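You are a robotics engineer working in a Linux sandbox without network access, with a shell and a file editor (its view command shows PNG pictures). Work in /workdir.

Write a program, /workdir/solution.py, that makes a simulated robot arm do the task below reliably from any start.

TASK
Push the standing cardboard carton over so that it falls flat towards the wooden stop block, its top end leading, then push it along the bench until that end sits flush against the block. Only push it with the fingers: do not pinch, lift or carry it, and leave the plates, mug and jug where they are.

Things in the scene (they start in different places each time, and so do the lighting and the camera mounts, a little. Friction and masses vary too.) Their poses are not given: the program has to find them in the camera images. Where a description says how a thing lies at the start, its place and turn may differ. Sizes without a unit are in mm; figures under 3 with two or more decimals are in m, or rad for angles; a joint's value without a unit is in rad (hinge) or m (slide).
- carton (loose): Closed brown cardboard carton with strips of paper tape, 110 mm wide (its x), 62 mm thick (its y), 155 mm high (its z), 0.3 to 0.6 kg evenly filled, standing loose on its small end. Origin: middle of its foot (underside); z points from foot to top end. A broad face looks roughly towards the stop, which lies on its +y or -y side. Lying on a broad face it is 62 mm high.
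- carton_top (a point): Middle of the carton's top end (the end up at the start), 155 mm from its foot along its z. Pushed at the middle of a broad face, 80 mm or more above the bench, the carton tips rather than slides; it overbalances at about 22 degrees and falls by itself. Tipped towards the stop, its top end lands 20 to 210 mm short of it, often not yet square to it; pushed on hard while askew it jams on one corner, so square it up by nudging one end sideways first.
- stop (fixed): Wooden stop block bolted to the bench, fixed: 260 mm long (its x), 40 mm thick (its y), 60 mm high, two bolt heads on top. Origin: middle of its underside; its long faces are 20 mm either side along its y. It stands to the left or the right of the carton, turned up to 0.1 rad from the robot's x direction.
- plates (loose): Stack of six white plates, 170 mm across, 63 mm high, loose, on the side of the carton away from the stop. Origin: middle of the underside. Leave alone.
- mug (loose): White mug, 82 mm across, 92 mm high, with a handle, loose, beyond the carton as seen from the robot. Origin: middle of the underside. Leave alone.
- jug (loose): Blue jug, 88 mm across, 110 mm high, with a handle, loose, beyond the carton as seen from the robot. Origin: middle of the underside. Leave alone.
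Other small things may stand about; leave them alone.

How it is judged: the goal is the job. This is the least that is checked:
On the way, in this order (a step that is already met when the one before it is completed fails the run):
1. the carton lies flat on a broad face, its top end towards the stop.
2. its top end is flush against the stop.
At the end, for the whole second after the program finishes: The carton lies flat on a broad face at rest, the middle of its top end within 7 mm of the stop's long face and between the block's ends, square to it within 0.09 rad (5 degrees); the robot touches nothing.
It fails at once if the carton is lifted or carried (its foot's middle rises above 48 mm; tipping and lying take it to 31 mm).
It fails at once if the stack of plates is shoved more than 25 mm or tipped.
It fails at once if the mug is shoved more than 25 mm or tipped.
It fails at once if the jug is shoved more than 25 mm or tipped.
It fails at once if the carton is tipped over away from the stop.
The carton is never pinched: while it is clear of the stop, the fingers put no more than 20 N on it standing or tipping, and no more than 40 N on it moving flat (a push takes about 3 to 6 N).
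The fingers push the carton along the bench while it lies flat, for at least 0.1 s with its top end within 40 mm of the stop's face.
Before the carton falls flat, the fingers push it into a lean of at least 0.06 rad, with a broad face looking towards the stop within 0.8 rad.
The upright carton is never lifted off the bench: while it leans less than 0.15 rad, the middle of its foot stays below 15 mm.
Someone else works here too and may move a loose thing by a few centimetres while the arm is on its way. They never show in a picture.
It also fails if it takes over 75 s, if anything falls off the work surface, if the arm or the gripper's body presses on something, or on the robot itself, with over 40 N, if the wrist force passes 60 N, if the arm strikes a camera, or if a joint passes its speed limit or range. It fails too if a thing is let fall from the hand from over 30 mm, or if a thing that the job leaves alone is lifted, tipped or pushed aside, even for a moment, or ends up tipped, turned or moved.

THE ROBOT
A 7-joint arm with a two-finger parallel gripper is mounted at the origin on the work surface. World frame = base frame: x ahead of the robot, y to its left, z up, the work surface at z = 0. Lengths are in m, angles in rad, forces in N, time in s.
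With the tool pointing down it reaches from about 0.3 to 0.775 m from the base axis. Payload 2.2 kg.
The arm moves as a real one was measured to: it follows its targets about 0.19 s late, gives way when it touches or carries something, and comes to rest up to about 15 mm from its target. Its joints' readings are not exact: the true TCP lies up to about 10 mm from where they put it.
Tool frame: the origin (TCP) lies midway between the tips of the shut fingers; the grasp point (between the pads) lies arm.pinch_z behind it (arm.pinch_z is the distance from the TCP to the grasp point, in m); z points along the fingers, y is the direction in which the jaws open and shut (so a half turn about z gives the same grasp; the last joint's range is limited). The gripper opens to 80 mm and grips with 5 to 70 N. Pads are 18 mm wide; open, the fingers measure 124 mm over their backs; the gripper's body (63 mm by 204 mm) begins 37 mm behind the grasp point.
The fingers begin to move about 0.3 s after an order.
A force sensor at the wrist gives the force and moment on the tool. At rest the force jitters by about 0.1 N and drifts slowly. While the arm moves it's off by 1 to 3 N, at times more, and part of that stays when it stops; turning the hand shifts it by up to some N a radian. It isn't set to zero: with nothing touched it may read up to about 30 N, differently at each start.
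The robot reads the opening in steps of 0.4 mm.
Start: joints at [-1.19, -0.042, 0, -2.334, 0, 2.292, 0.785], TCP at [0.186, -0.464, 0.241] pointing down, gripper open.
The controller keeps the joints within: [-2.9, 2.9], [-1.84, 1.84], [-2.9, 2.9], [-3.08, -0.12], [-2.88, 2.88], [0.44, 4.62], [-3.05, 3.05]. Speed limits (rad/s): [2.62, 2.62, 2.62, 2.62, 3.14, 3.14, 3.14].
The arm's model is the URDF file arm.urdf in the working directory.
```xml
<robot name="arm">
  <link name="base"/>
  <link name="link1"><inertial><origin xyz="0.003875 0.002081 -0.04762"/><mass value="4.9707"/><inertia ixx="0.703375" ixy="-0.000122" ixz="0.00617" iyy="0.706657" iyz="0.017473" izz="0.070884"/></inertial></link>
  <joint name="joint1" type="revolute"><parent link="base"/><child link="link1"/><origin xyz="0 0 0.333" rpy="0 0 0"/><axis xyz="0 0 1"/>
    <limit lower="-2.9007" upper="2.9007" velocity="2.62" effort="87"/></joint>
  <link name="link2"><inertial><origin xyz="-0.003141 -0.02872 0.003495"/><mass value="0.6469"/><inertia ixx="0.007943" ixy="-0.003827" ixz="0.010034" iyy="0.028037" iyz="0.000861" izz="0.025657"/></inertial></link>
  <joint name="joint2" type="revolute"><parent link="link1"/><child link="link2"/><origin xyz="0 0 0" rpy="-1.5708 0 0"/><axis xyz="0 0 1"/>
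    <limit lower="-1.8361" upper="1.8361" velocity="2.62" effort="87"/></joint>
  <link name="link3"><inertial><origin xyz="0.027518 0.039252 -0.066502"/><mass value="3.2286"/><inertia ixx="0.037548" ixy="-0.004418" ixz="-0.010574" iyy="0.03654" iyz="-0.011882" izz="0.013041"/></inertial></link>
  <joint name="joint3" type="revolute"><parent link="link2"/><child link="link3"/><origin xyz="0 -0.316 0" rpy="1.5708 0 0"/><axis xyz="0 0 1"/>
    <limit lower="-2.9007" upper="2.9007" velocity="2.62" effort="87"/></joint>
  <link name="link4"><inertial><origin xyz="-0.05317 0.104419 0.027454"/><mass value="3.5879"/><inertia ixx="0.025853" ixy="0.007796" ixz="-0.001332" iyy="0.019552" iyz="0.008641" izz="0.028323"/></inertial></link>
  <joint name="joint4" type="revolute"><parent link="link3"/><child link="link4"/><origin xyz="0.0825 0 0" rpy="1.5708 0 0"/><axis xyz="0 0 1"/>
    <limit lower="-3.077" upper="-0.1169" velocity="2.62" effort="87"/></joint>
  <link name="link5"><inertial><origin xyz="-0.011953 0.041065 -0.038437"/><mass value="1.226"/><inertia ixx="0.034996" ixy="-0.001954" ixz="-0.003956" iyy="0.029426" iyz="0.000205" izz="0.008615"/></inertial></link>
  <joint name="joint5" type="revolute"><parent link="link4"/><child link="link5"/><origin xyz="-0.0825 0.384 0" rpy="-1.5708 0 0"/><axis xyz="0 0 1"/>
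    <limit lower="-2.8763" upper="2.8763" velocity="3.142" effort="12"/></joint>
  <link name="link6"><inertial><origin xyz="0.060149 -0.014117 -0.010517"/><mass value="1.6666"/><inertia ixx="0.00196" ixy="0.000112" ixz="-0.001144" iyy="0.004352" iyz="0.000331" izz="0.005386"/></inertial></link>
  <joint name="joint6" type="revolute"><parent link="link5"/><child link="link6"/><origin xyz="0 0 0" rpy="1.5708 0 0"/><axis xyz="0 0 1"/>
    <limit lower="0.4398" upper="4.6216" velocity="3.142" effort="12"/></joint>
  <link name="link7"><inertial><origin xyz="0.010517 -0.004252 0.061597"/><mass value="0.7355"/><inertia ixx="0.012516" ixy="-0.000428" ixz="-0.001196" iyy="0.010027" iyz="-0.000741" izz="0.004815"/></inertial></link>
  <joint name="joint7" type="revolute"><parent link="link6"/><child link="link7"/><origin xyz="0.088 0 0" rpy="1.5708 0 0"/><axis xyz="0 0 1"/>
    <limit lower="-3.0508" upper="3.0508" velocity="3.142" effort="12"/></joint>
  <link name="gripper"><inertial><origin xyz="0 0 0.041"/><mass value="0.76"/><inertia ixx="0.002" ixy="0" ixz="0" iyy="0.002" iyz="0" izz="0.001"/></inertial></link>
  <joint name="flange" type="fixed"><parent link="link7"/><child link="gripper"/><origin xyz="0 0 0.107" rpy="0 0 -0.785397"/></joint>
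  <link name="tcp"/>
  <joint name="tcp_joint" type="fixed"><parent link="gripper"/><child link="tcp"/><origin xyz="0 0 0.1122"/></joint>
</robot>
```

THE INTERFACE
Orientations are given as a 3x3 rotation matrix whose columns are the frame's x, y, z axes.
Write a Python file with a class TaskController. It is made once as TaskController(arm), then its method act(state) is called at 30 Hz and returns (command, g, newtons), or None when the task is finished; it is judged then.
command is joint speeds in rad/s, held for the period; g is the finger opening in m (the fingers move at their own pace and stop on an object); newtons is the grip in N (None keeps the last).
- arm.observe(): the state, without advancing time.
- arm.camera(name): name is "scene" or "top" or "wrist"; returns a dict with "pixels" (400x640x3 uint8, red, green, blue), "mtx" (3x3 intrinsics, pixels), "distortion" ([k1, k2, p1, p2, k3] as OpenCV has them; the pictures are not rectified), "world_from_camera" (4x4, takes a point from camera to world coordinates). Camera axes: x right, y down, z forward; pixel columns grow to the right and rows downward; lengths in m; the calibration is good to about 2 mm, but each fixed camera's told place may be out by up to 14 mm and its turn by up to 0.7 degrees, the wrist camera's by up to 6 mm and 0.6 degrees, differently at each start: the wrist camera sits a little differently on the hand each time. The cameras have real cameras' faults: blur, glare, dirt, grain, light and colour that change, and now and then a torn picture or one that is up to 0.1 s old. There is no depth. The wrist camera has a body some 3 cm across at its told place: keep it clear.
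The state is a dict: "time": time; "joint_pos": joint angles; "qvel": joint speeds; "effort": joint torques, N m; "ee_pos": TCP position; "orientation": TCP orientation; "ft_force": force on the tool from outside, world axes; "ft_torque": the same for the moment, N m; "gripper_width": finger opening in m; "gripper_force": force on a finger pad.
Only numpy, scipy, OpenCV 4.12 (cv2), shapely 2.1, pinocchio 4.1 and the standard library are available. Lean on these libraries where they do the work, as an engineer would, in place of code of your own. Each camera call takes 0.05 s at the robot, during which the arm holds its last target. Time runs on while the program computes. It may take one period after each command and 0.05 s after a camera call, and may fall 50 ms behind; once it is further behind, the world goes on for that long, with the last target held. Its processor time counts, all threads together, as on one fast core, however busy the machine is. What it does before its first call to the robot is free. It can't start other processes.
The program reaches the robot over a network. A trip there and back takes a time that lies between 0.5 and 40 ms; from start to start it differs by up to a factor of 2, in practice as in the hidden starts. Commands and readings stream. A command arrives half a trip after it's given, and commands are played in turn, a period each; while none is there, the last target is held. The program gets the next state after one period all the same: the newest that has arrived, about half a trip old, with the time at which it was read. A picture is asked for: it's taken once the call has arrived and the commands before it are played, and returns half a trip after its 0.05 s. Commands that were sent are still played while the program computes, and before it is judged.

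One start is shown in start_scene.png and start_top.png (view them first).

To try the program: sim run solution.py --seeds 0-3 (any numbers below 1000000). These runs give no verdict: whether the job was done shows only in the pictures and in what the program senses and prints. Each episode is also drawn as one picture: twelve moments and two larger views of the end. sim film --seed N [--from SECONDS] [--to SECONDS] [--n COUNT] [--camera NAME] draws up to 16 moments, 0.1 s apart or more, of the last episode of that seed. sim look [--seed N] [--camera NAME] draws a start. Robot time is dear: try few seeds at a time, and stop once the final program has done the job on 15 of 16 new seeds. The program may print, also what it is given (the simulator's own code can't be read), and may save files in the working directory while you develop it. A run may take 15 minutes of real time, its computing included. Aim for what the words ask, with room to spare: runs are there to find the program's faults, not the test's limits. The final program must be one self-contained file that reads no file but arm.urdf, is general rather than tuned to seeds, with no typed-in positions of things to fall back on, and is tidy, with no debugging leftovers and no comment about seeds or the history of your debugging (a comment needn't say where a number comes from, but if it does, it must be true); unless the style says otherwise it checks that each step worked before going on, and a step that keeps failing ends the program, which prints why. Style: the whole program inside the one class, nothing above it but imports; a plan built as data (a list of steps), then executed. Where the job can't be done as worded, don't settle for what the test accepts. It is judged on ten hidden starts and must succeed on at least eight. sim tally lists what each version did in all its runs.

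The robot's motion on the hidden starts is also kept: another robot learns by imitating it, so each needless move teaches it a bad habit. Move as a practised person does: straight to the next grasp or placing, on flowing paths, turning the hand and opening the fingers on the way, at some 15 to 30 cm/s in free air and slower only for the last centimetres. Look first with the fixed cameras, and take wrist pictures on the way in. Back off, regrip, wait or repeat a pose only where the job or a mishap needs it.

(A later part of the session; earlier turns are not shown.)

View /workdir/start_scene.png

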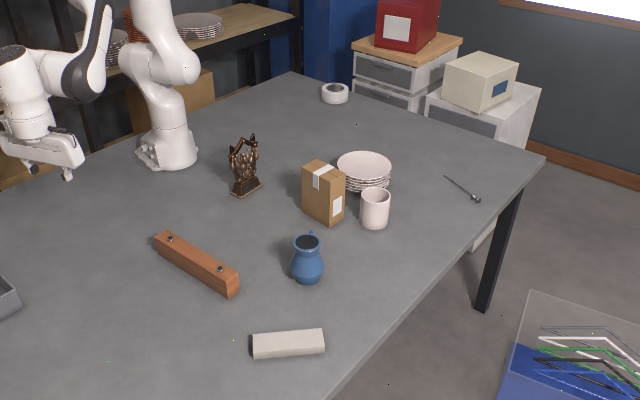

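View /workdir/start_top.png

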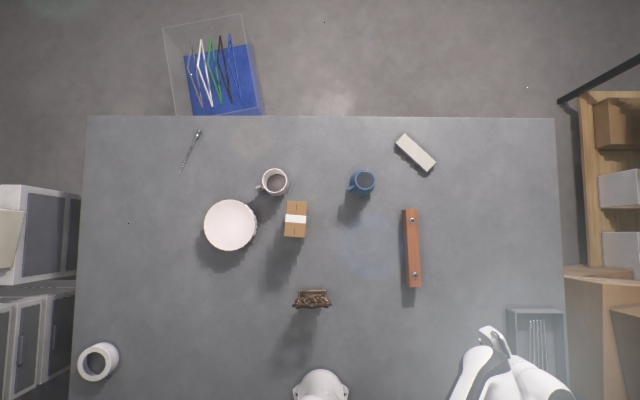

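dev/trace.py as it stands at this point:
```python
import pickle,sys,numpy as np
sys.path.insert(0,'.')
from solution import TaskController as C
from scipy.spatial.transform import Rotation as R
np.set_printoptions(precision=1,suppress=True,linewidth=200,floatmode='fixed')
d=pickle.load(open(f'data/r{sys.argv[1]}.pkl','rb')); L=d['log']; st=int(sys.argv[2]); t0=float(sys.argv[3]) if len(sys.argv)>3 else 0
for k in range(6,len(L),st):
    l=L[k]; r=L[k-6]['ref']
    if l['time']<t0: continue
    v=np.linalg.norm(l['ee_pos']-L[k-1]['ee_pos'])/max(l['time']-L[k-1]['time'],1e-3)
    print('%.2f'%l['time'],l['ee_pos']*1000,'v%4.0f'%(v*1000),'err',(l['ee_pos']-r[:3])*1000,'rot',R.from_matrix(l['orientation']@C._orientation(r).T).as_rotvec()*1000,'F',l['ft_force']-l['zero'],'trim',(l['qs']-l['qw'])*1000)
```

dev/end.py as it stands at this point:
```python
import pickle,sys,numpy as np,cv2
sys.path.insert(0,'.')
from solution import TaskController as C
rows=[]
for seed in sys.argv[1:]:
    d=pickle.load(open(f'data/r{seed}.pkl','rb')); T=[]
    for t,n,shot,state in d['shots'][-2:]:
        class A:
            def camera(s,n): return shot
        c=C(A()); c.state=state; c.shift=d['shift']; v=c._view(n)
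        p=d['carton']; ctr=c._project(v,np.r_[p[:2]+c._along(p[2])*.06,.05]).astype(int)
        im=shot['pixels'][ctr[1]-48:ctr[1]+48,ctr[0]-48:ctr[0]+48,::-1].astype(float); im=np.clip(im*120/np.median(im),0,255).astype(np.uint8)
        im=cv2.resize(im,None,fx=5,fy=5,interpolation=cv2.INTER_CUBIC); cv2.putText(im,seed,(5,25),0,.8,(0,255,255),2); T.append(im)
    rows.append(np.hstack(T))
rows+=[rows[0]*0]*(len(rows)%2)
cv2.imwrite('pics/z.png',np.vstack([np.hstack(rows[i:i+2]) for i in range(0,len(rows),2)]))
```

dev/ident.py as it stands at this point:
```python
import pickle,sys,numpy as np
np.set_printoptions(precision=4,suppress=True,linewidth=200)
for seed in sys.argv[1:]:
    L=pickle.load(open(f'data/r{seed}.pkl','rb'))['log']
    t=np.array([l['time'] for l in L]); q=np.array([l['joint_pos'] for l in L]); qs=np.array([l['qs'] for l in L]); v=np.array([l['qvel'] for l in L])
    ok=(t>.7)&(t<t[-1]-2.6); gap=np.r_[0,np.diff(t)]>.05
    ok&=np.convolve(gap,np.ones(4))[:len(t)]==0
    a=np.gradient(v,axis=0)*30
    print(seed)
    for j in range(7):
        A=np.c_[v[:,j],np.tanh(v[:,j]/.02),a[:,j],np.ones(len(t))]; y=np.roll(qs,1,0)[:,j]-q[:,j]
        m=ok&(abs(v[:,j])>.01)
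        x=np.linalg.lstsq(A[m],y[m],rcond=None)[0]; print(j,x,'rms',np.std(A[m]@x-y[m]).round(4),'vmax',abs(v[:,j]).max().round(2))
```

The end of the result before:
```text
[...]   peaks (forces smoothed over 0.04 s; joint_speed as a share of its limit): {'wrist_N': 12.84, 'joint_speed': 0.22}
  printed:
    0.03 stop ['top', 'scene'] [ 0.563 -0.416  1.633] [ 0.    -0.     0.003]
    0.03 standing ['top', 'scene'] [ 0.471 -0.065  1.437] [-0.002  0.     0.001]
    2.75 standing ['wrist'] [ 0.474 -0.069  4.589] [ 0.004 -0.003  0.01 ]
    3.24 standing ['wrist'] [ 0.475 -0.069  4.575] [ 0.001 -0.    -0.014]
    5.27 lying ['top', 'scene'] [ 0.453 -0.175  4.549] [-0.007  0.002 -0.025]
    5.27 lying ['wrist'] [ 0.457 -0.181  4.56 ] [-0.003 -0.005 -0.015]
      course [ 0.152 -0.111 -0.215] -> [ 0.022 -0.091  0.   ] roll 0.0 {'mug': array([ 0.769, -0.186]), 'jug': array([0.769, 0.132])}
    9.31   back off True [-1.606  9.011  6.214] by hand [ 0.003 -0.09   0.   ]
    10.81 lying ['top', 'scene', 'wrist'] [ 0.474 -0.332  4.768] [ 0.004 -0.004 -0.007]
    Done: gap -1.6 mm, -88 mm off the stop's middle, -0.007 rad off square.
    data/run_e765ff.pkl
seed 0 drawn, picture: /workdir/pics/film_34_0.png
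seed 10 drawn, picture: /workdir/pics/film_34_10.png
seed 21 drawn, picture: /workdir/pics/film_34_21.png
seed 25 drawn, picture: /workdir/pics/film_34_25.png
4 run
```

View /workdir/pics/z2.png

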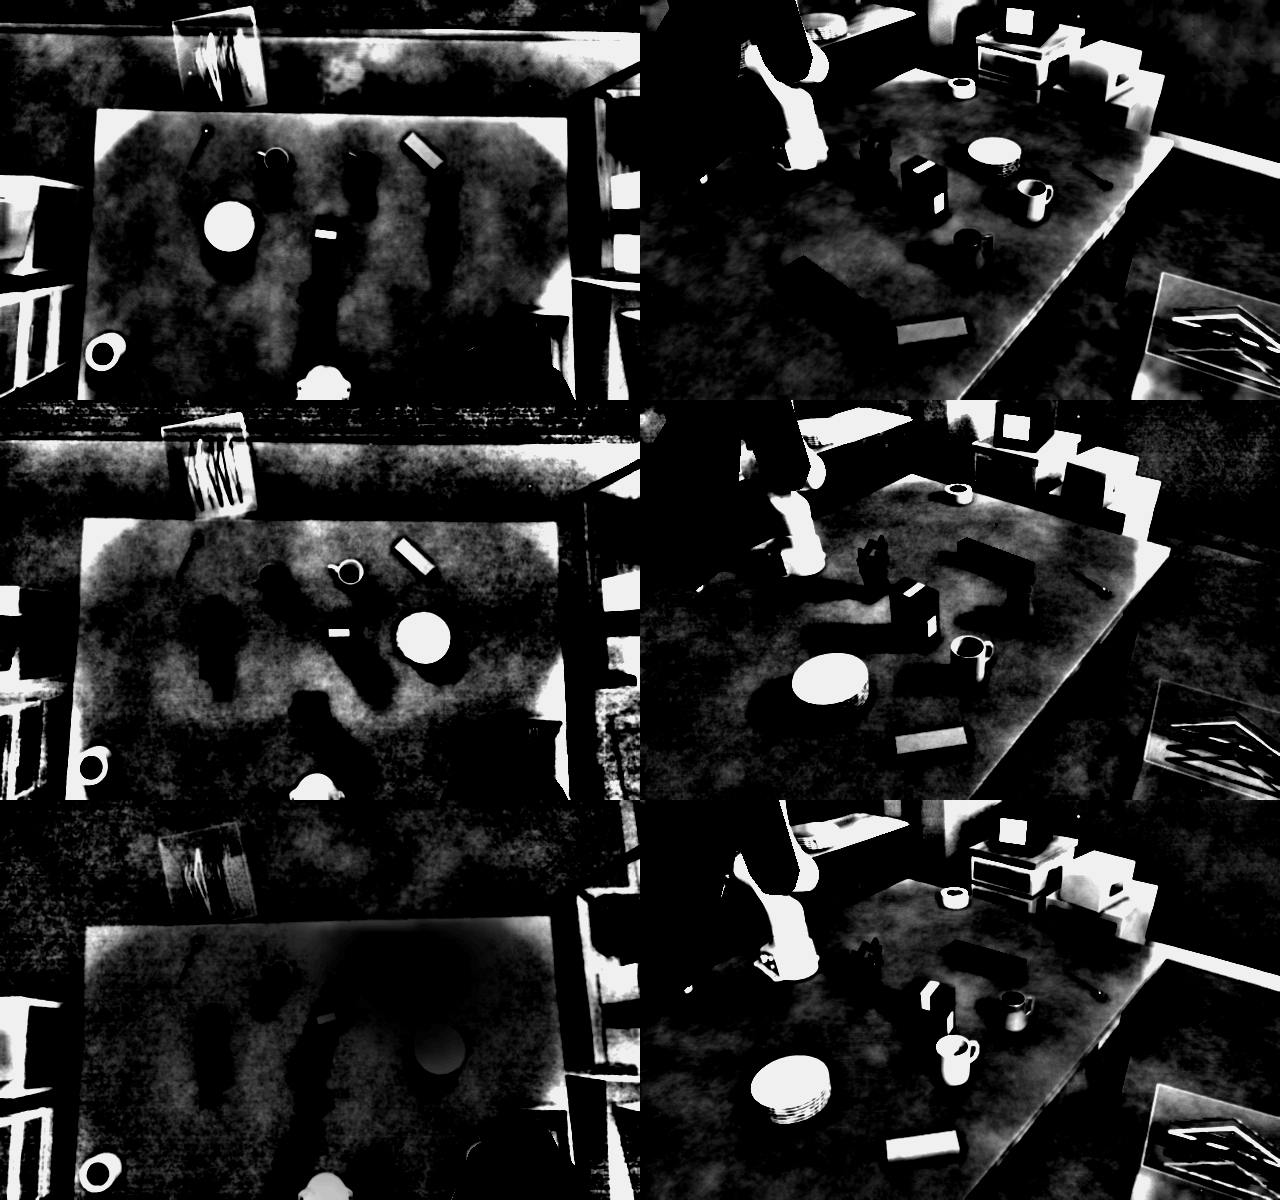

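```bash
cd /workdir; python dev/trace.py 21 3 1.5 | cut -c1-125; python dev/end.py 0 10 21 25
```

View /workdir/pics/z.png

View /workdir/pics/film_34_21.png

```text
1.58 [ 354.1 -287.2  238.7] v 276 err [-3.0 -8.7  0.1] rot [-11.8  -3.4  12.4] F [-0.7 -0.2  1.0] trim [-0.7  5.3 -5.1 15.7 1
1.68 [ 372.9 -266.9  240.7] v 280 err [-3.2 -8.9  2.4] rot [-16.3  -8.4  11.9] F [ 0.8  1.0 -0.7] trim [-0.6  7.1 -5.2 16.9 1
1.78 [ 391.9 -246.4  242.9] v 281 err [-3.2 -9.0  5.0] rot [-19.8 -12.9  11.4] F [ 0.6  2.2 -0.8] trim [-0.4  9.4 -5.2 18.2 1
1.88 [ 410.8 -225.7  244.4] v 280 err [-3.2 -9.1  6.9] rot [-20.7 -15.6  11.0] F [ 0.4 -0.1 -0.9] trim [-0.2 12.2 -5.3 19.4 1
1.98 [ 429.4 -204.9  245.0] v 279 err [-3.5 -8.9  7.9] rot [-19.1 -15.6  10.8] F [-0.4 -0.7 -1.0] trim [ 0.0 15.2 -5.6 20.6 1
2.08 [ 448.0 -184.2  244.7] v 278 err [-3.9 -8.8  8.0] rot [-16.5 -14.4  10.6] F [ 1.1 -0.6  0.8] trim [ 0.3 18.0 -6.5 21.7 1
2.18 [ 466.7 -163.7  243.7] v 278 err [-4.2 -8.9  7.4] rot [-14.4 -13.6  10.0] F [-0.3 -0.5  0.9] trim [ 0.6 20.7 -8.8 22.8 1
2.28 [ 485.3 -143.5  242.4] v 274 err [-4.6 -9.3  6.4] rot [-12.4 -12.3   8.9] F [ 0.4 -1.3  0.8] trim [  1.6  22.1 -13.8  21
2.38 [ 503.6 -123.9  240.8] v 264 err [ -5.2 -10.3   5.2] rot [-11.0 -10.3   7.6] F [-1.0  0.8  1.9] trim [  4.1  21.3 -15.0 
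2.48 [ 519.7 -105.4  237.6] v 237 err [ -6.2 -10.8   3.8] rot [-9.7 -5.8  8.9] F [2.0 0.8 1.8] trim [  7.4  19.7 -14.0 -11.0 
2.64 [531.0 -81.7 221.0] v 196 err [-6.0  0.1 -6.8] rot [ 0.8 16.4  9.2] F [0.9 1.3 0.9] trim [  9.4  19.1 -13.7 -22.1  12.3 
2.74 [530.4 -73.7 204.7] v 166 err [-10.7   2.2 -11.9] rot [ 7.5 36.0 17.0] F [ 0.2  1.1 -0.5] trim [  9.6  18.5 -13.8 -20.0 
2.84 [529.6 -71.2 190.1] v 141 err [-12.5   1.8 -13.1] rot [11.2 45.1 17.1] F [ 0.1 -0.2 -1.0] trim [ 10.4  18.1 -14.3  -8.7 
2.94 [530.5 -70.6 177.4] v 120 err [-12.6  -0.0 -12.1] rot [10.7 44.9 12.4] F [-1.8 -0.4 -0.7] trim [ 11.7  17.4 -14.9   6.2 
3.11 [537.7 -70.0 161.6] v 101 err [ -7.0  -1.1 -14.2] rot [ 3.2 25.6  4.5] F [1.0 0.5 0.2] trim [ 12.6  15.6 -15.3  13.0  16
3.21 [541.5 -68.9 154.7] v  71 err [-5.5 -1.1 -7.4] rot [ 0.9 18.9  1.8] F [2.1 0.5 0.8] trim [ 12.5  11.4 -15.5  15.4  17.7 
3.31 [545.5 -68.4 148.9] v  73 err [-3.8 -1.6  0.5] rot [-0.9 10.9 -1.1] F [ 1.2 -1.0  1.7] trim [ 12.2   5.9 -16.1  15.0  18
3.41 [549.8 -67.5 142.5] v  80 err [-2.0 -2.9  5.9] rot [-2.5  2.9 -6.6] F [ 0.4 -0.2  0.7] trim [ 12.1   0.7 -16.5  13.3  18
3.51 [553.9 -65.0 136.5] v  76 err [-0.3 -5.3  7.6] rot [ -3.3  -4.2 -10.3] F [ 0.8  0.0 -0.8] trim [ 12.5  -7.0 -16.8  12.5 
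3.61 [557.4 -59.7 132.9] v  77 err [ 0.9 -7.7  7.1] rot [-2.9 -8.6 -8.0] F [ 1.0 -0.0 -0.2] trim [ 13.6 -16.8 -17.0  12.9  17
3.71 [560.6 -51.3 133.3] v  99 err [ 1.8 -8.1  7.5] rot [ -2.0 -10.0  -3.9] F [ 0.9 -0.2  1.1] trim [ 14.8 -20.2 -17.2  13.5 
3.81 [565.1 -41.3 136.2] v 118 err [ 4.0 -6.8  8.5] rot [ -2.3 -14.6  -0.3] F [ 0.4 -2.9 -0.4] trim [ 15.8 -17.8 -17.4  13.8 
3.91 [569.0 -32.3 139.3] v  99 err [ 5.9 -6.3  8.7] rot [ -4.1 -19.2   1.6] F [-0.7 -1.1  1.7] trim [ 16.5 -12.7 -17.6  13.7 
4.01 [571.7 -23.6 141.9] v  94 err [ 6.5 -6.1  8.4] rot [ -5.4 -21.9   2.5] F [-0.5 -1.1  3.0] trim [ 17.2  -6.6 -17.7  13.2 
4.11 [573.9 -14.7 143.5] v  93 err [ 6.5 -5.9  7.7] rot [ -5.8 -22.9   2.3] F [ 1.3 -2.0  2.6] trim [ 17.7  -1.1 -17.8  12.8 
4.21 [575.3  -5.4 144.4] v  94 err [ 5.7 -5.5  7.0] rot [ -5.6 -22.2   1.8] F [ 1.7 -1.6  1.2] trim [ 18.2   3.1 -17.9  12.4 
4.31 [575.7   4.3 144.6] v  98 err [ 3.8 -4.6  6.0] rot [ -5.1 -19.5   1.7] F [ 1.7 -0.7  1.2] trim [ 18.7   6.2 -18.0  12.3 
4.41 [576.0  14.2 144.0] v  99 err [ 1.9 -3.7  4.9] rot [ -4.4 -15.8   1.9] F [ 0.7 -0.4  0.9] trim [ 20.0   6.7 -18.5  10.4 
4.51 [576.8  23.7 142.8] v  94 err [ 0.5 -3.1  3.9] rot [ -3.4 -12.2   2.1] F [ 2.6 -1.0  1.2] trim [ 19.7  -2.2 -18.8  -7.3 
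4.61 [577.0  31.5 140.9] v  72 err [-1.0 -2.0  2.7] rot [-1.9 -8.5  5.4] F [1.2 1.2 1.5] trim [  9.5 -12.6 -18.4 -19.5  23.6 
4.71 [575.8  33.4 138.3] v  33 err [-2.1  0.5  0.9] rot [-1.2 -3.5  5.3] F [0.4 2.1 0.1] trim [  8.2 -13.7 -18.3 -20.3  23.6 
4.81 [573.5  25.4 135.7] v 112 err [-2.1  1.7 -0.8] rot [-3.2  1.2 -2.9] F [ 1.8 -0.4  1.8] trim [  8.7  -9.9 -18.3 -15.7  23
4.91 [571.1  12.6 133.1] v 136 err [-1.5  0.6 -2.6] rot [-5.5  3.7 -8.7] F [0.4 0.6 1.2] trim [ 16.7  -4.8 -17.5  -6.3  21.6 
5.01 [569.8   1.8 131.7] v  90 err [-1.0 -2.7 -3.4] rot [ -6.9   3.3 -11.1] F [ 0.6 -1.0  1.4] trim [ 19.3  -2.7 -15.9  -0.6 
5.30 [569.8   0.9 131.7] v  14 err [-0.3 -1.1 -3.3] rot [-6.3  1.4 -5.5] F [ 0.3  0.6 -0.8] trim [ 18.7  -2.7 -14.0  -8.7  21
5.40 [569.9   1.8 131.7] v   8 err [-0.2  0.0 -3.3] rot [-5.8  1.4 -4.4] F [-0.1  1.0 -0.2] trim [ 17.8  -1.3  -9.4 -20.2  23
5.50 [569.3   2.8 131.2] v  22 err [-0.9  0.9 -3.3] rot [-3.1  4.9 -2.3] F [0.3 1.2 0.2] trim [ 16.4   5.7  -4.9 -27.9  22.3 
5.60 [564.0   5.1 126.6] v  99 err [-6.3  3.1 -5.0] rot [ 6.3 31.6  6.0] F [ 0.4 -0.1  0.3] trim [  8.1  11.7  -6.4 -30.3  19
5.70 [557.0   8.0 116.0] v 145 err [-13.8   5.5  -8.6] rot [16.9 67.5 13.4] F [0.9 1.2 0.6] trim [  3.7  15.7 -10.3 -27.3  16
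5.80 [551.9   8.3 101.2] v 160 err [-19.6   5.1 -14.0] rot [22.4 92.8 13.7] F [ 1.9 -0.7 -0.8] trim [  6.7  19.7 -14.5 -20.5 
5.90 [550.0   6.9  86.6] v 138 err [-22.1   2.9 -18.6] rot [ 20.5 101.0  12.0] F [-0.6 -0.5 -2.2] trim [  7.0  22.0 -12.9  -1
6.00 [551.8   5.9  75.3] v 104 err [-20.9   1.4 -19.1] rot [13.9 91.8  9.5] F [-1.9  0.1 -1.5] trim [  3.2  21.5  -6.7  21.5 
6.10 [559.5   5.0  69.6] v 101 err [-13.4   0.1 -12.5] rot [ 3.3 58.4  3.8] F [0.9 1.9 1.7] trim [ -0.8  19.1  -1.6  26.6  23
6.20 [568.0   3.9  66.2] v  87 err [-5.0 -1.1 -2.1] rot [-4.5 21.5 -2.8] F [1.3 2.3 1.2] trim [  4.0  13.2   3.1  27.3  24.6 
6.30 [574.2   2.8  61.3] v  79 err [ 1.1 -2.6  6.5] rot [-7.2 -1.5 -7.1] F [1.3 0.3 0.5] trim [ 3.8  5.9 -1.2 26.5 24.8 30.1 
6.40 [579.1   3.9  55.8] v  72 err [ 5.4 -4.2 11.0] rot [ -7.5 -14.6 -12.9] F [1.0 1.3 0.1] trim [ 0.2  0.8  0.8 26.3 22.8  5
6.50 [582.6   7.7  51.7] v  67 err [ 7.3 -6.8 11.1] rot [ -3.4 -18.3 -15.7] F [2.3 0.1 1.3] trim [ 0.1  2.0  1.6 26.7 15.0 -2
6.60 [585.7  14.6  50.0] v  91 err [ 7.9 -8.6 10.0] rot [ -0.5 -19.8 -11.3] F [3.2 1.4 1.3] trim [  1.9   4.1   1.4  26.4  11
6.70 [588.8  25.4  49.7] v 119 err [ 7.8 -6.7  9.7] rot [  1.3 -23.3  -7.9] F [ 2.8 -3.1  2.7] trim [  3.9   5.0   0.4  25.2 
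6.80 [591.6  35.8  49.7] v 108 err [ 7.0 -5.0  9.7] rot [  1.4 -26.9 -10.9] F [ 2.0 -1.3  1.9] trim [  5.7   5.4  -1.1  23.9 
6.90 [594.1  45.8  49.6] v 100 err [ 6.2 -3.9  9.6] rot [  1.9 -28.1 -14.5] F [ 2.3 -0.2  1.0] trim [ 7.3  5.7 -2.8 23.0 14.1
7.00 [596.4  54.9  49.5] v  91 err [ 5.7 -3.7  9.5] rot [  3.2 -27.1 -17.4] F [ 2.1 -0.4  1.4] trim [ 8.6  6.0 -4.4 22.2 15.0
7.10 [598.4  63.4  49.5] v  85 err [ 5.4 -4.3  9.5] rot [  4.1 -25.5 -19.1] F [ 1.6 -1.5  1.1] trim [ 9.8  6.3 -5.9 21.5 15.7
7.20 [600.1  71.7  49.5] v  84 err [ 5.3 -5.2  9.5] rot [  4.3 -24.5 -19.3] F [ 2.5 -0.7  2.8] trim [10.8  6.7 -7.2 20.9 16.2
7.30 [601.6  79.9  49.5] v  84 err [ 5.3 -6.1  9.5] rot [  3.5 -24.3 -17.5] F [ 3.7 -2.0  1.7] trim [11.9  7.1 -8.2 20.1 16.5
7.40 [602.8  88.3  49.4] v  86 err [ 5.5 -7.0  9.4] rot [  1.8 -25.2 -13.8] F [ 3.3 -2.5  3.8] trim [12.0  6.7 -8.5 19.2 17.5
7.50 [603.5  97.0  49.2] v  88 err [ 5.7 -7.5  9.2] rot [  0.5 -26.1 -11.5] F [ 2.5 -2.0  2.9] trim [12.6  6.6 -8.9 18.2 17.8
7.60 [603.9 106.1  49.1] v  91 err [ 5.9 -7.9  9.1] rot [ -0.3 -27.4 -10.9] F [ 2.0 -2.2  3.7] trim [13.1  6.6 -9.3 17.1 17.8
7.70 [603.8 115.3  49.1] v  93 err [ 6.1 -8.0  9.1] rot [ -0.7 -27.9 -10.6] F [ 2.9 -1.6  3.5] trim [ 14.7   7.3 -10.1  16.2 
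7.80 [603.2 124.7  48.9] v  94 err [ 6.1 -8.0  8.9] rot [ -0.8 -27.7  -9.9] F [ 1.9 -1.5  3.4] trim [ 17.5   8.1 -11.3  16.0 
7.90 [602.0 134.0  48.4] v  94 err [ 5.7 -7.4  8.4] rot [ -1.1 -26.8  -8.1] F [ 3.2 -0.7  3.7] trim [ 20.2   8.7 -12.1  15.9 
8.00 [600.4 142.7  47.3] v  86 err [ 4.6 -5.4  7.3] rot [ -1.7 -24.3  -4.5] F [ 2.4 -0.9  3.4] trim [ 22.1   9.6 -12.8  16.2 
8.10 [598.6 149.7  45.8] v  66 err [ 2.9 -2.5  5.8] rot [ -2.3 -20.3   0.1] F [ 2.3 -0.6  1.7] trim [ 23.0  10.6 -13.4  16.8 
8.20 [597.7 154.4  44.5] v  42 err [ 1.7 -0.9  4.5] rot [ -3.1 -16.8   3.3] F [ 3.2 -1.4  2.8] trim [ 23.2  11.5 -13.8  17.4 
8.30 [597.4 157.2  43.8] v  25 err [ 1.2 -1.1  3.8] rot [ -3.9 -14.2   4.7] F [ 2.8 -1.4  3.3] trim [ 23.3  12.2 -14.1  18.0 
8.40 [597.6 159.3  43.6] v  20 err [ 1.2 -2.1  3.6] rot [ -4.4 -12.3   5.1] F [ 2.6 -2.2  3.4] trim [ 23.4  13.0 -14.2  18.6 
8.50 [597.8 161.4  43.5] v  23 err [ 1.1 -2.9  3.5] rot [ -4.5 -10.5   5.6] F [ 2.0 -2.5  3.7] trim [ 23.7  13.8 -14.2  19.2 
8.60 [597.9 164.1  43.4] v  29 err [ 1.0 -3.2  3.4] rot [-4.4 -8.9  5.9] F [ 2.4 -2.4  3.5] trim [ 24.1  14.6 -14.3  19.8  12
8.70 [598.1 164.8  43.3] v   2 err [ 1.0 -5.5  3.3] rot [-6.9 -8.5  4.9] F [ 0.9 -4.9  5.4] trim [ 24.1  14.7 -14.3  19.9  12
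8.80 [598.1 164.9  43.3] v   1 err [ 0.8 -8.4  3.3] rot [-9.5 -8.1  3.9] F [-0.6 -6.4  7.0] trim [ 24.1  14.8 -14.3  20.0  11
8.90 [598.1 165.0  43.3] v   1 err [  0.6 -11.3   3.3] rot [-12.2  -8.1   3.1] F [-1.8 -7.9  8.9] trim [ 21.1  12.0 -12.3  13
9.00 [598.1 165.0  43.3] v   1 err [  0.4 -14.2   3.3] rot [-15.0  -8.2   2.3] F [-2.2 -8.8  9.8] trim [12.4  6.6 -7.7  2.1 1
9.10 [598.1 164.9  43.2] v   2 err [  0.2 -16.3   3.2] rot [-16.7  -8.6   2.1] F [-0.4 -7.2  8.1] trim [ 13.3   0.2  -6.2  -7
9.20 [598.1 164.8  43.2] v   2 err [  0.2 -15.0   3.2] rot [-16.1  -8.3   0.6] F [ 1.5 -4.9  6.7] trim [ 17.5  -3.5  -7.9 -11
9.30 [598.0 164.3  43.1] v   8 err [ 0.4 -9.5  3.1] rot [-15.5  -7.9  -0.6] F [ 3.1 -0.8  2.6] trim [ 19.2  -4.7  -8.4 -12.5 
9.40 [596.3 163.0  41.6] v  40 err [-0.8  0.5  1.6] rot [-13.6  -4.4   3.0] F [2.4 1.7 0.9] trim [ 15.1  -7.1  -4.5 -11.2  17
9.50 [593.9 157.0  38.9] v  86 err [-2.6  8.2 -1.3] rot [-11.9   1.8   6.5] F [3.2 1.8 1.5] trim [ 13.7 -12.7  -8.1 -10.7  12
9.60 [593.4 146.2  36.9] v 122 err [-2.5  8.7 -5.9] rot [-11.7   6.8   5.0] F [ 2.8  0.9 -0.1] trim [ 14.1 -17.9  -3.9 -10.6 
9.70 [596.1 135.6  40.4] v 109 err [  0.4   4.1 -10.5] rot [-10.0   7.7  -2.9] F [ 4.1  0.1 -0.4] trim [ 10.1 -20.6   0.0 -11
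9.80 [599.8 132.9  51.9] v 143 err [  4.3   2.8 -11.9] rot [-2.5  2.8 -6.2] F [ 2.3  1.0 -0.1] trim [  8.1 -22.8   1.9 -12.5 
9.90 [602.6 134.6  68.4] v 176 err [ 7.0  4.5 -9.6] rot [ 6.3 -3.1 -0.5] F [ 3.9  0.6 -1.2] trim [  8.2 -25.1   1.5 -14.6   7
10.00 [603.7 136.0  86.0] v 176 err [ 8.1  5.9 -6.2] rot [12.6 -7.2  4.7] F [ 3.4  0.4 -0.0] trim [ 10.0 -26.1  -0.7 -16.4   
10.10 [603.3 136.8 102.9] v 164 err [ 7.8  6.7 -3.6] rot [15.9 -8.7  6.8] F [3.3 0.9 1.9] trim [ 13.0 -23.2  -4.9 -15.7   3.8
10.20 [601.9 137.0 117.7] v 138 err [ 6.4  7.0 -2.5] rot [16.8 -7.2  7.7] F [ 2.8 -0.9  1.9] trim [ 12.8 -17.4  -8.1 -11.5   
10.30 [599.9 136.8 128.5] v  95 err [ 4.3  6.7 -1.6] rot [16.4 -2.8  8.4] F [2.6 1.3 2.1] trim [  7.7  -7.4  -5.9  -8.9   0.8
```

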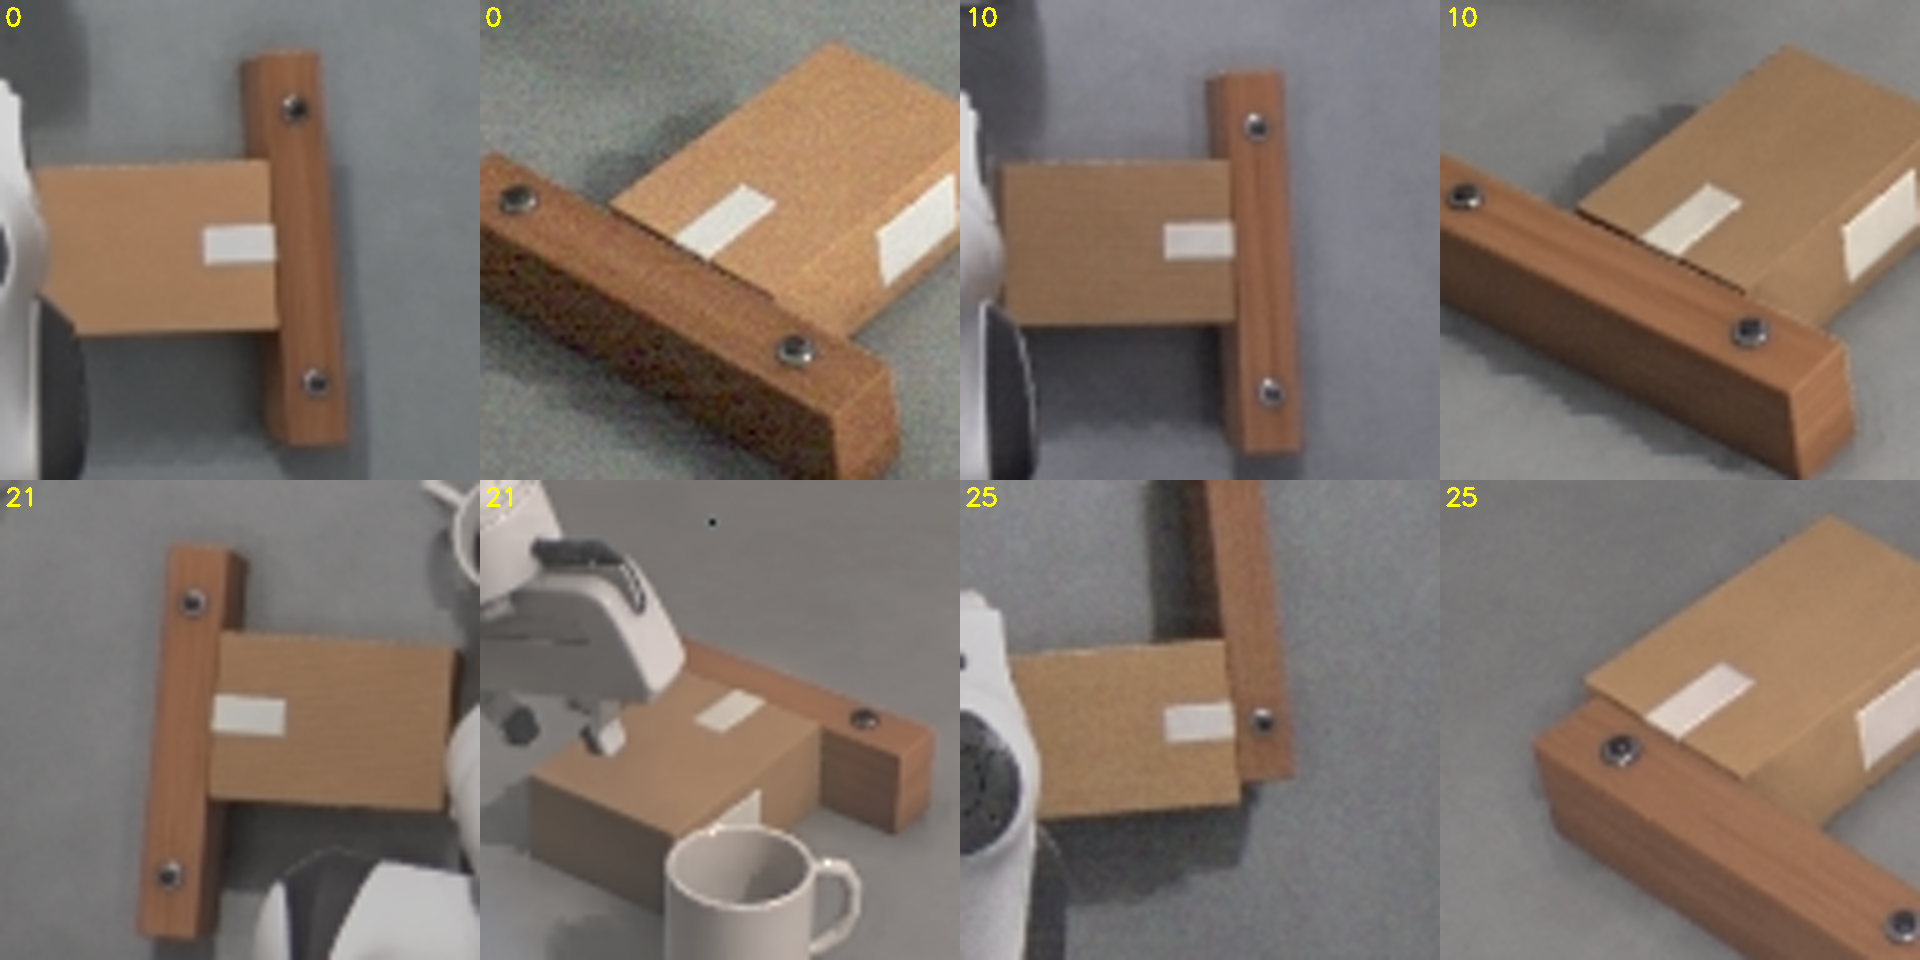

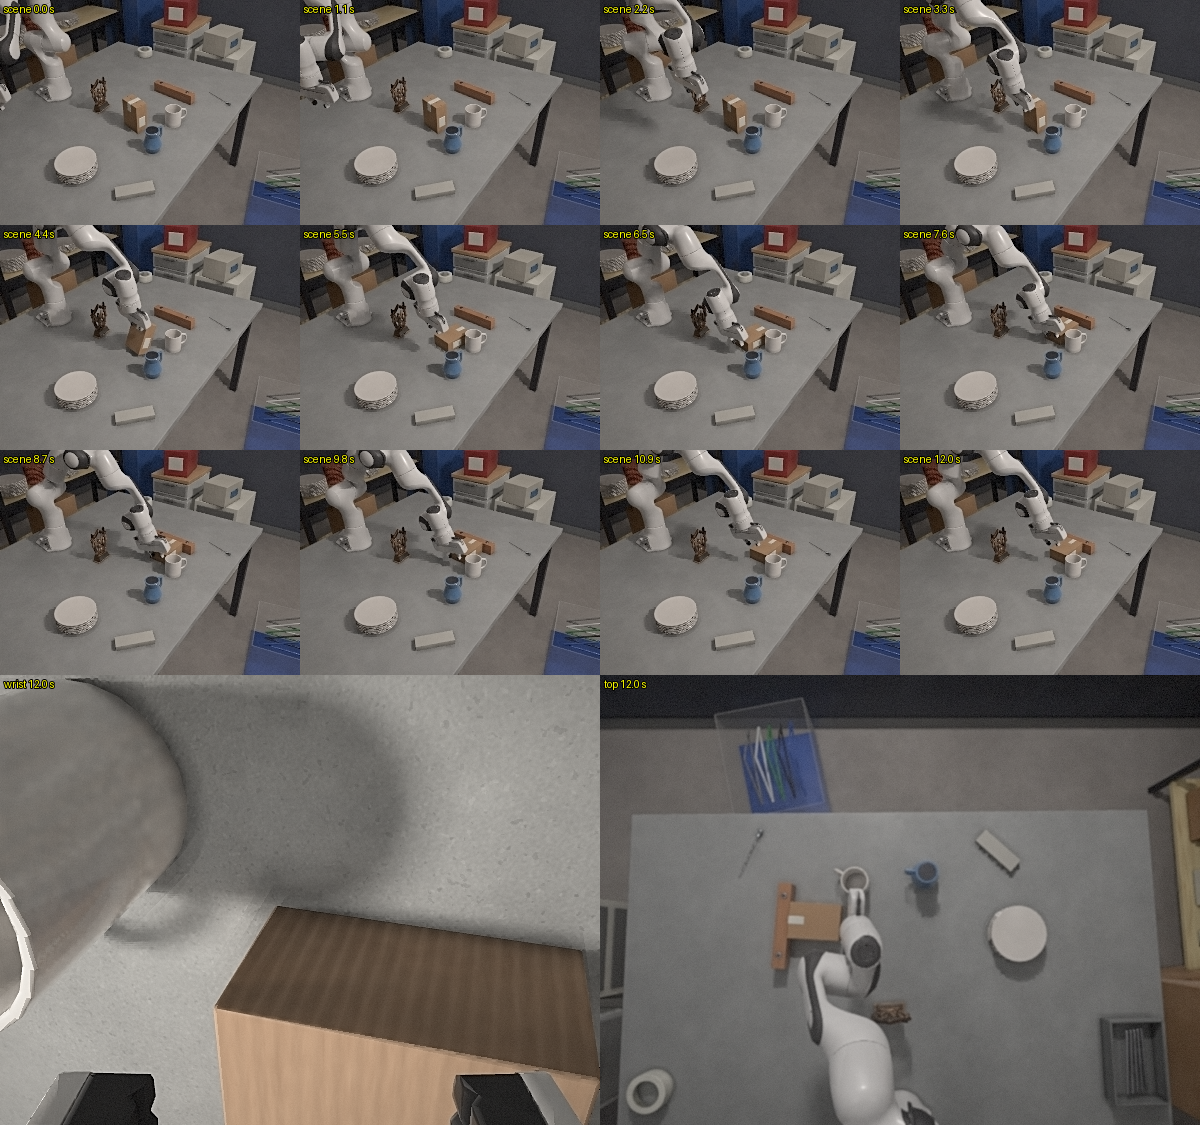

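```bash
cd /workdir; python dev/ident.py 21 25 10; python - <<'E'
import pickle,numpy as np
np.set_printoptions(precision=0,suppress=True,linewidth=220)
L=pickle.load(open('data/r21.pkl','rb'))['log']
for k in range(6,len(L),2):
    l=L[k]
    if 5.2<l['time']<7.3: print('%.2f'%l['time'],'vref',(l['qw']-L[k-1]['qw'])*3e4,'v',l['qvel']*1e3,'err',(l['joint_pos']-L[k-6]['qw'])*1e3,'e',(L[k-1]['qs']-l['joint_pos'])*1e3)
E
```

```text
21
0 [0.1706 0.0142 0.0187 0.007 ] rms 0.0089 vmax 0.45
1 [ 0.2206  0.0177  0.0228 -0.0059] rms 0.0094 vmax 0.42
2 [ 0.1973  0.0062  0.0154 -0.0101] rms 0.0085 vmax 0.39
3 [0.1812 0.0151 0.022  0.0025] rms 0.0091 vmax 0.46
4 [0.1826 0.0008 0.0115 0.0204] rms 0.0053 vmax 0.5
5 [0.1663 0.0217 0.0134 0.0002] rms 0.0084 vmax 1.26
6 [ 0.1951  0.0161  0.014  -0.0065] rms 0.0064 vmax 0.82
25
0 [0.1852 0.0107 0.0121 0.0016] rms 0.0065 vmax 0.58
1 [ 0.2357  0.0168  0.0308 -0.009 ] rms 0.007 vmax 0.44
2 [ 0.1461  0.0061  0.0228 -0.008 ] rms 0.0073 vmax 0.24
3 [ 0.2271  0.0144  0.0226 -0.0034] rms 0.0094 vmax 0.37
4 [0.1973 0.02   0.0137 0.0008] rms 0.0022 vmax 0.3
5 [0.1545 0.0212 0.0147 0.0016] rms 0.0046 vmax 0.38
6 [0.2107 0.0152 0.0137 0.0051] rms 0.0069 vmax 0.65
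10
0 [0.1798 0.0069 0.0119 0.0068] rms 0.0053 vmax 0.53
1 [ 0.2677  0.0092  0.0316 -0.0115] rms 0.0071 vmax 0.44
2 [ 0.1821 -0.      0.0205 -0.0098] rms 0.0052 vmax 0.23
3 [ 0.2377  0.0151  0.0205 -0.0009] rms 0.0103 vmax 0.49
4 [0.199  0.0188 0.0149 0.0023] rms 0.0037 vmax 0.31
5 [ 0.1368  0.0283  0.0142 -0.0021] rms 0.0073 vmax 0.33
6 [0.2137 0.0137 0.012  0.0024] rms 0.0076 vmax 0.55
5.27 vref [ 42.  -0. -38. -16.  28.  37. -24.] v [26. -3.  1. -0.  4.  3.  0.] err [ 11.   5. -13.  -2.  -2.   7.   5.] e [ 15.  -8. -10.   0.  26. -14. -21.]
5.33 vref [ 43.   1. -20. -90.  57. 210. -65.] v [19.  1. -1.  0.  5. -1.  2.] err [ 10.   6. -10.  -1.  -3.   8.   7.] e [ 15.  -8. -11. -10.  30.   3. -25.]
5.40 vref [  46.    9.   12. -215.  115.  515. -143.] v [13.  1.  2. -1. 14.  1. -3.] err [ 9.  6. -7. -1. -4.  8.  8.] e [ 17.  -8.  -9. -26.  35.  16. -35.]
5.47 vref [  41.   33.   59. -341.  199.  856. -247.] v [  9.  -1.   1. -17.  44.   1. -53.] err [ 6.  6. -4. -1. -4.  7.  8.] e [ 18.  -4.  -3. -48.  42.  39. -47.]
5.53 vref [  18.   79.  121. -411.  300. 1112. -357.] v [  25.   -0.    1.  -97.   83.    0. -122.] err [ 5.  6. -3.  0. -3. -4.  6.] e [ 19.   4.   4. -74.  52.  82. -61.]
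5.60 vref [ -29.  134.  198. -408.  401. 1224. -457.] v [  43.    8.   15. -229.  136.  188. -193.] err [  4.   5.  -2.   2.  -2. -29.   4.] e [ 12.  14.  12. -93.  65. 141. -78.]
5.67 vref [-107.  191.  297. -359.  495. 1239. -550.] v [  33.   51.   65. -362.  203.  554. -264.] err [  4.   5.  -3.   2.  -3. -56.   3.] e [ -0.  25.  23. -99.  80. 193. -95.]
5.73 vref [-214.  258.  412. -276.  558. 1175. -620.] v [  -0.  113.  106. -442.  285.  900. -343.] err [  3.   6.  -4.   2.  -5. -77.   5.] e [ -12.   36.   36.  -92.   96.  226. -114.]
5.80 vref [-305.  327.  482. -159.  524.  996. -603.] v [  -1.  178.  115. -446.  378. 1133. -442.] err [  4.   8.  -9.  -1.  -8. -89.   8.] e [ -26.   48.   54.  -75.  110.  241. -130.]
5.87 vref [-312.  377.  439.  -38.  389.  734. -481.] v [ -41.  232.  187. -391.  457. 1246. -529.] err [  9.  10. -17.  -4. -12. -91.  11.] e [ -44.   59.   75.  -49.  115.  237. -135.]
5.93 vref [-241.  400.  314.   55.  240.  485. -332.] v [-124.  275.  294. -295.  495. 1243. -557.] err [ 16.  11. -27.  -7. -16. -88.  15.] e [ -59.   69.   88.  -11.  109.  216. -126.]
6.00 vref [-175.  408.  214.  107.  148.  336. -235.] v [-196.  309.  371. -158.  458. 1152. -513.] err [ 24.  10. -35. -10. -20. -77.  20.] e [ -65.   77.   89.   28.   93.  182. -109.]
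6.07 vref [-140.  400.  173.  124.  104.  287. -187.] v [-236.  318.  383.   14.  365.  994. -414.] err [ 31.   6. -40. -10. -21. -59.  23.] e [-64.  82.  81.  47.  76. 142. -92.]
6.13 vref [ -69.  348.  120.  122.   73.  241. -120.] v [-240.  294.  341.   94.  271.  730. -314.] err [ 32.   0. -39.  -8. -18. -37.  24.] e [-59.  86.  70.  54.  63. 109. -80.]
6.20 vref [ 57. 251.  33. 111.  54. 163. -26.] v [-229.  287.  285.  143.  200.  492. -253.] err [ 29.  -8. -34.  -7. -14. -21.  22.] e [-47.  84.  59.  54.  53.  88. -68.]
6.27 vref [195. 141. -61.  96.  49.  76.  67.] v [-198.  288.  228.  159.  142.  359. -206.] err [ 25. -15. -28.  -5. -10. -13.  20.] e [-19.  75.  42.  51.  45.  75. -42.]
6.33 vref [ 286.   64. -123.   91.   39.    4.  117.] v [-110.  276.  163.  158.   89.  275. -112.] err [ 20. -21. -24.  -2.  -8.  -9.  18.] e [  4.  59.  21.  46.  41.  60. -16.]
6.40 vref [ 297.   40. -134.  102.   15.  -43.  104.] v [  2. 234.  71. 153.  66. 222.  -1.] err [ 15. -22. -21.   0.  -6.  -5.  19.] e [24. 42.  6. 42. 38. 25. -3.]
6.47 vref [ 257.   47. -110.  121.  -17.  -72.   52.] v [ 30. 169.  46. 141.  51.  27.  -0.] err [  5. -20. -13.   4.  -6.  -2.  16.] e [42. 30. -6. 39. 30.  0.  2.]
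6.53 vref [217.  55. -85. 136. -43. -94.   4.] v [104. 111.  -2. 126.  22.  -1.  -2.] err [ -8. -16.  -5.   6.  -6.  -3.   9.] e [ 54.  25. -14.  39.  21.  -9.   0.]
6.60 vref [ 196.   58.  -70.  141.  -54. -102.  -19.] v [152.  79.  -0. 107.  -1.   0.   0.] err [-19. -12.   4.   8.  -7.  -1.   2.] e [ 60.  24. -19.  40.  14. -15.  -9.]
6.67 vref [194.  56. -66. 137. -51. -98. -18.] v [196.  66.   1. 106.   1.   0.   1.] err [-26. -11.  12.   7.  -6.   3.  -3.] e [ 63.  24. -24.  42.  10. -22. -16.]
6.73 vref [197.  53. -66. 129. -43. -89.  -8.] v [213.  56. -32. 101.  17.  -3.   4.] err [-27. -10.  17.   5.  -4.   9.  -4.] e [ 64.  25. -28.  43.   8. -29. -17.]
6.80 vref [201.  50. -67. 121. -36. -81.   2.] v [220.  56. -49. 103.   1. -18. -10.] err [-26. -10.  19.   2.  -0.  15.  -3.] e [ 64.  25. -30.  44.   5. -35. -14.]
6.87 vref [205.  47. -68. 113. -30. -73.  11.] v [222.  49. -63. 109.   1. -55.  -6.] err [-24. -11.  19.  -0.   3.  19.  -3.] e [ 63.  25. -32.  45.   4. -39. -10.]
6.93 vref [210.  44. -69. 105. -23. -66.  22.] v [221.  44. -76. 111.  -1. -80.   1.] err [-22. -11.  19.  -2.   6.  21.  -2.] e [ 63.  25. -33.  44.   2. -40.  -6.]
7.00 vref [214.  41. -71.  98. -17. -58.  32.] v [215.  40. -82. 112.   2. -93.   1.] err [-21. -12.  18.  -2.   9.  21.  -2.] e [ 64.  25. -34.  43.   2. -40.  -2.]
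7.07 vref [219.  38. -73.  90. -11. -51.  43.] v [213.  37. -86. 105.  -0. -90.  -1.] err [-20. -12.  17.  -3.  11.  19.  -2.] e [ 65.  26. -34.  42.   1. -38.   2.]
7.13 vref [224.  35. -76.  83.  -6. -43.  54.] v [212.  36. -86. 102.   0. -83.   1.] err [-20. -13.  16.  -3.  12.  18.  -4.] e [ 66.  26. -34.  40.   1. -36.   7.]
7.20 vref [230.  32. -79.  77.  -1. -36.  65.] v [213.  37. -88.  95.  -1. -71.  -2.] err [-20. -13.  15.  -3.  14.  17.  -6.] e [ 68.  26. -34.  39.   1. -34.  12.]
7.27 vref [236.  30. -82.  70.   4. -30.  77.] v [216.  34. -87.  89.  -2. -54.  -1.] err [-20. -14.  14.  -3.  15.  16.  -8.] e [ 69.  26. -35.  37.   1. -31.  18.]
```

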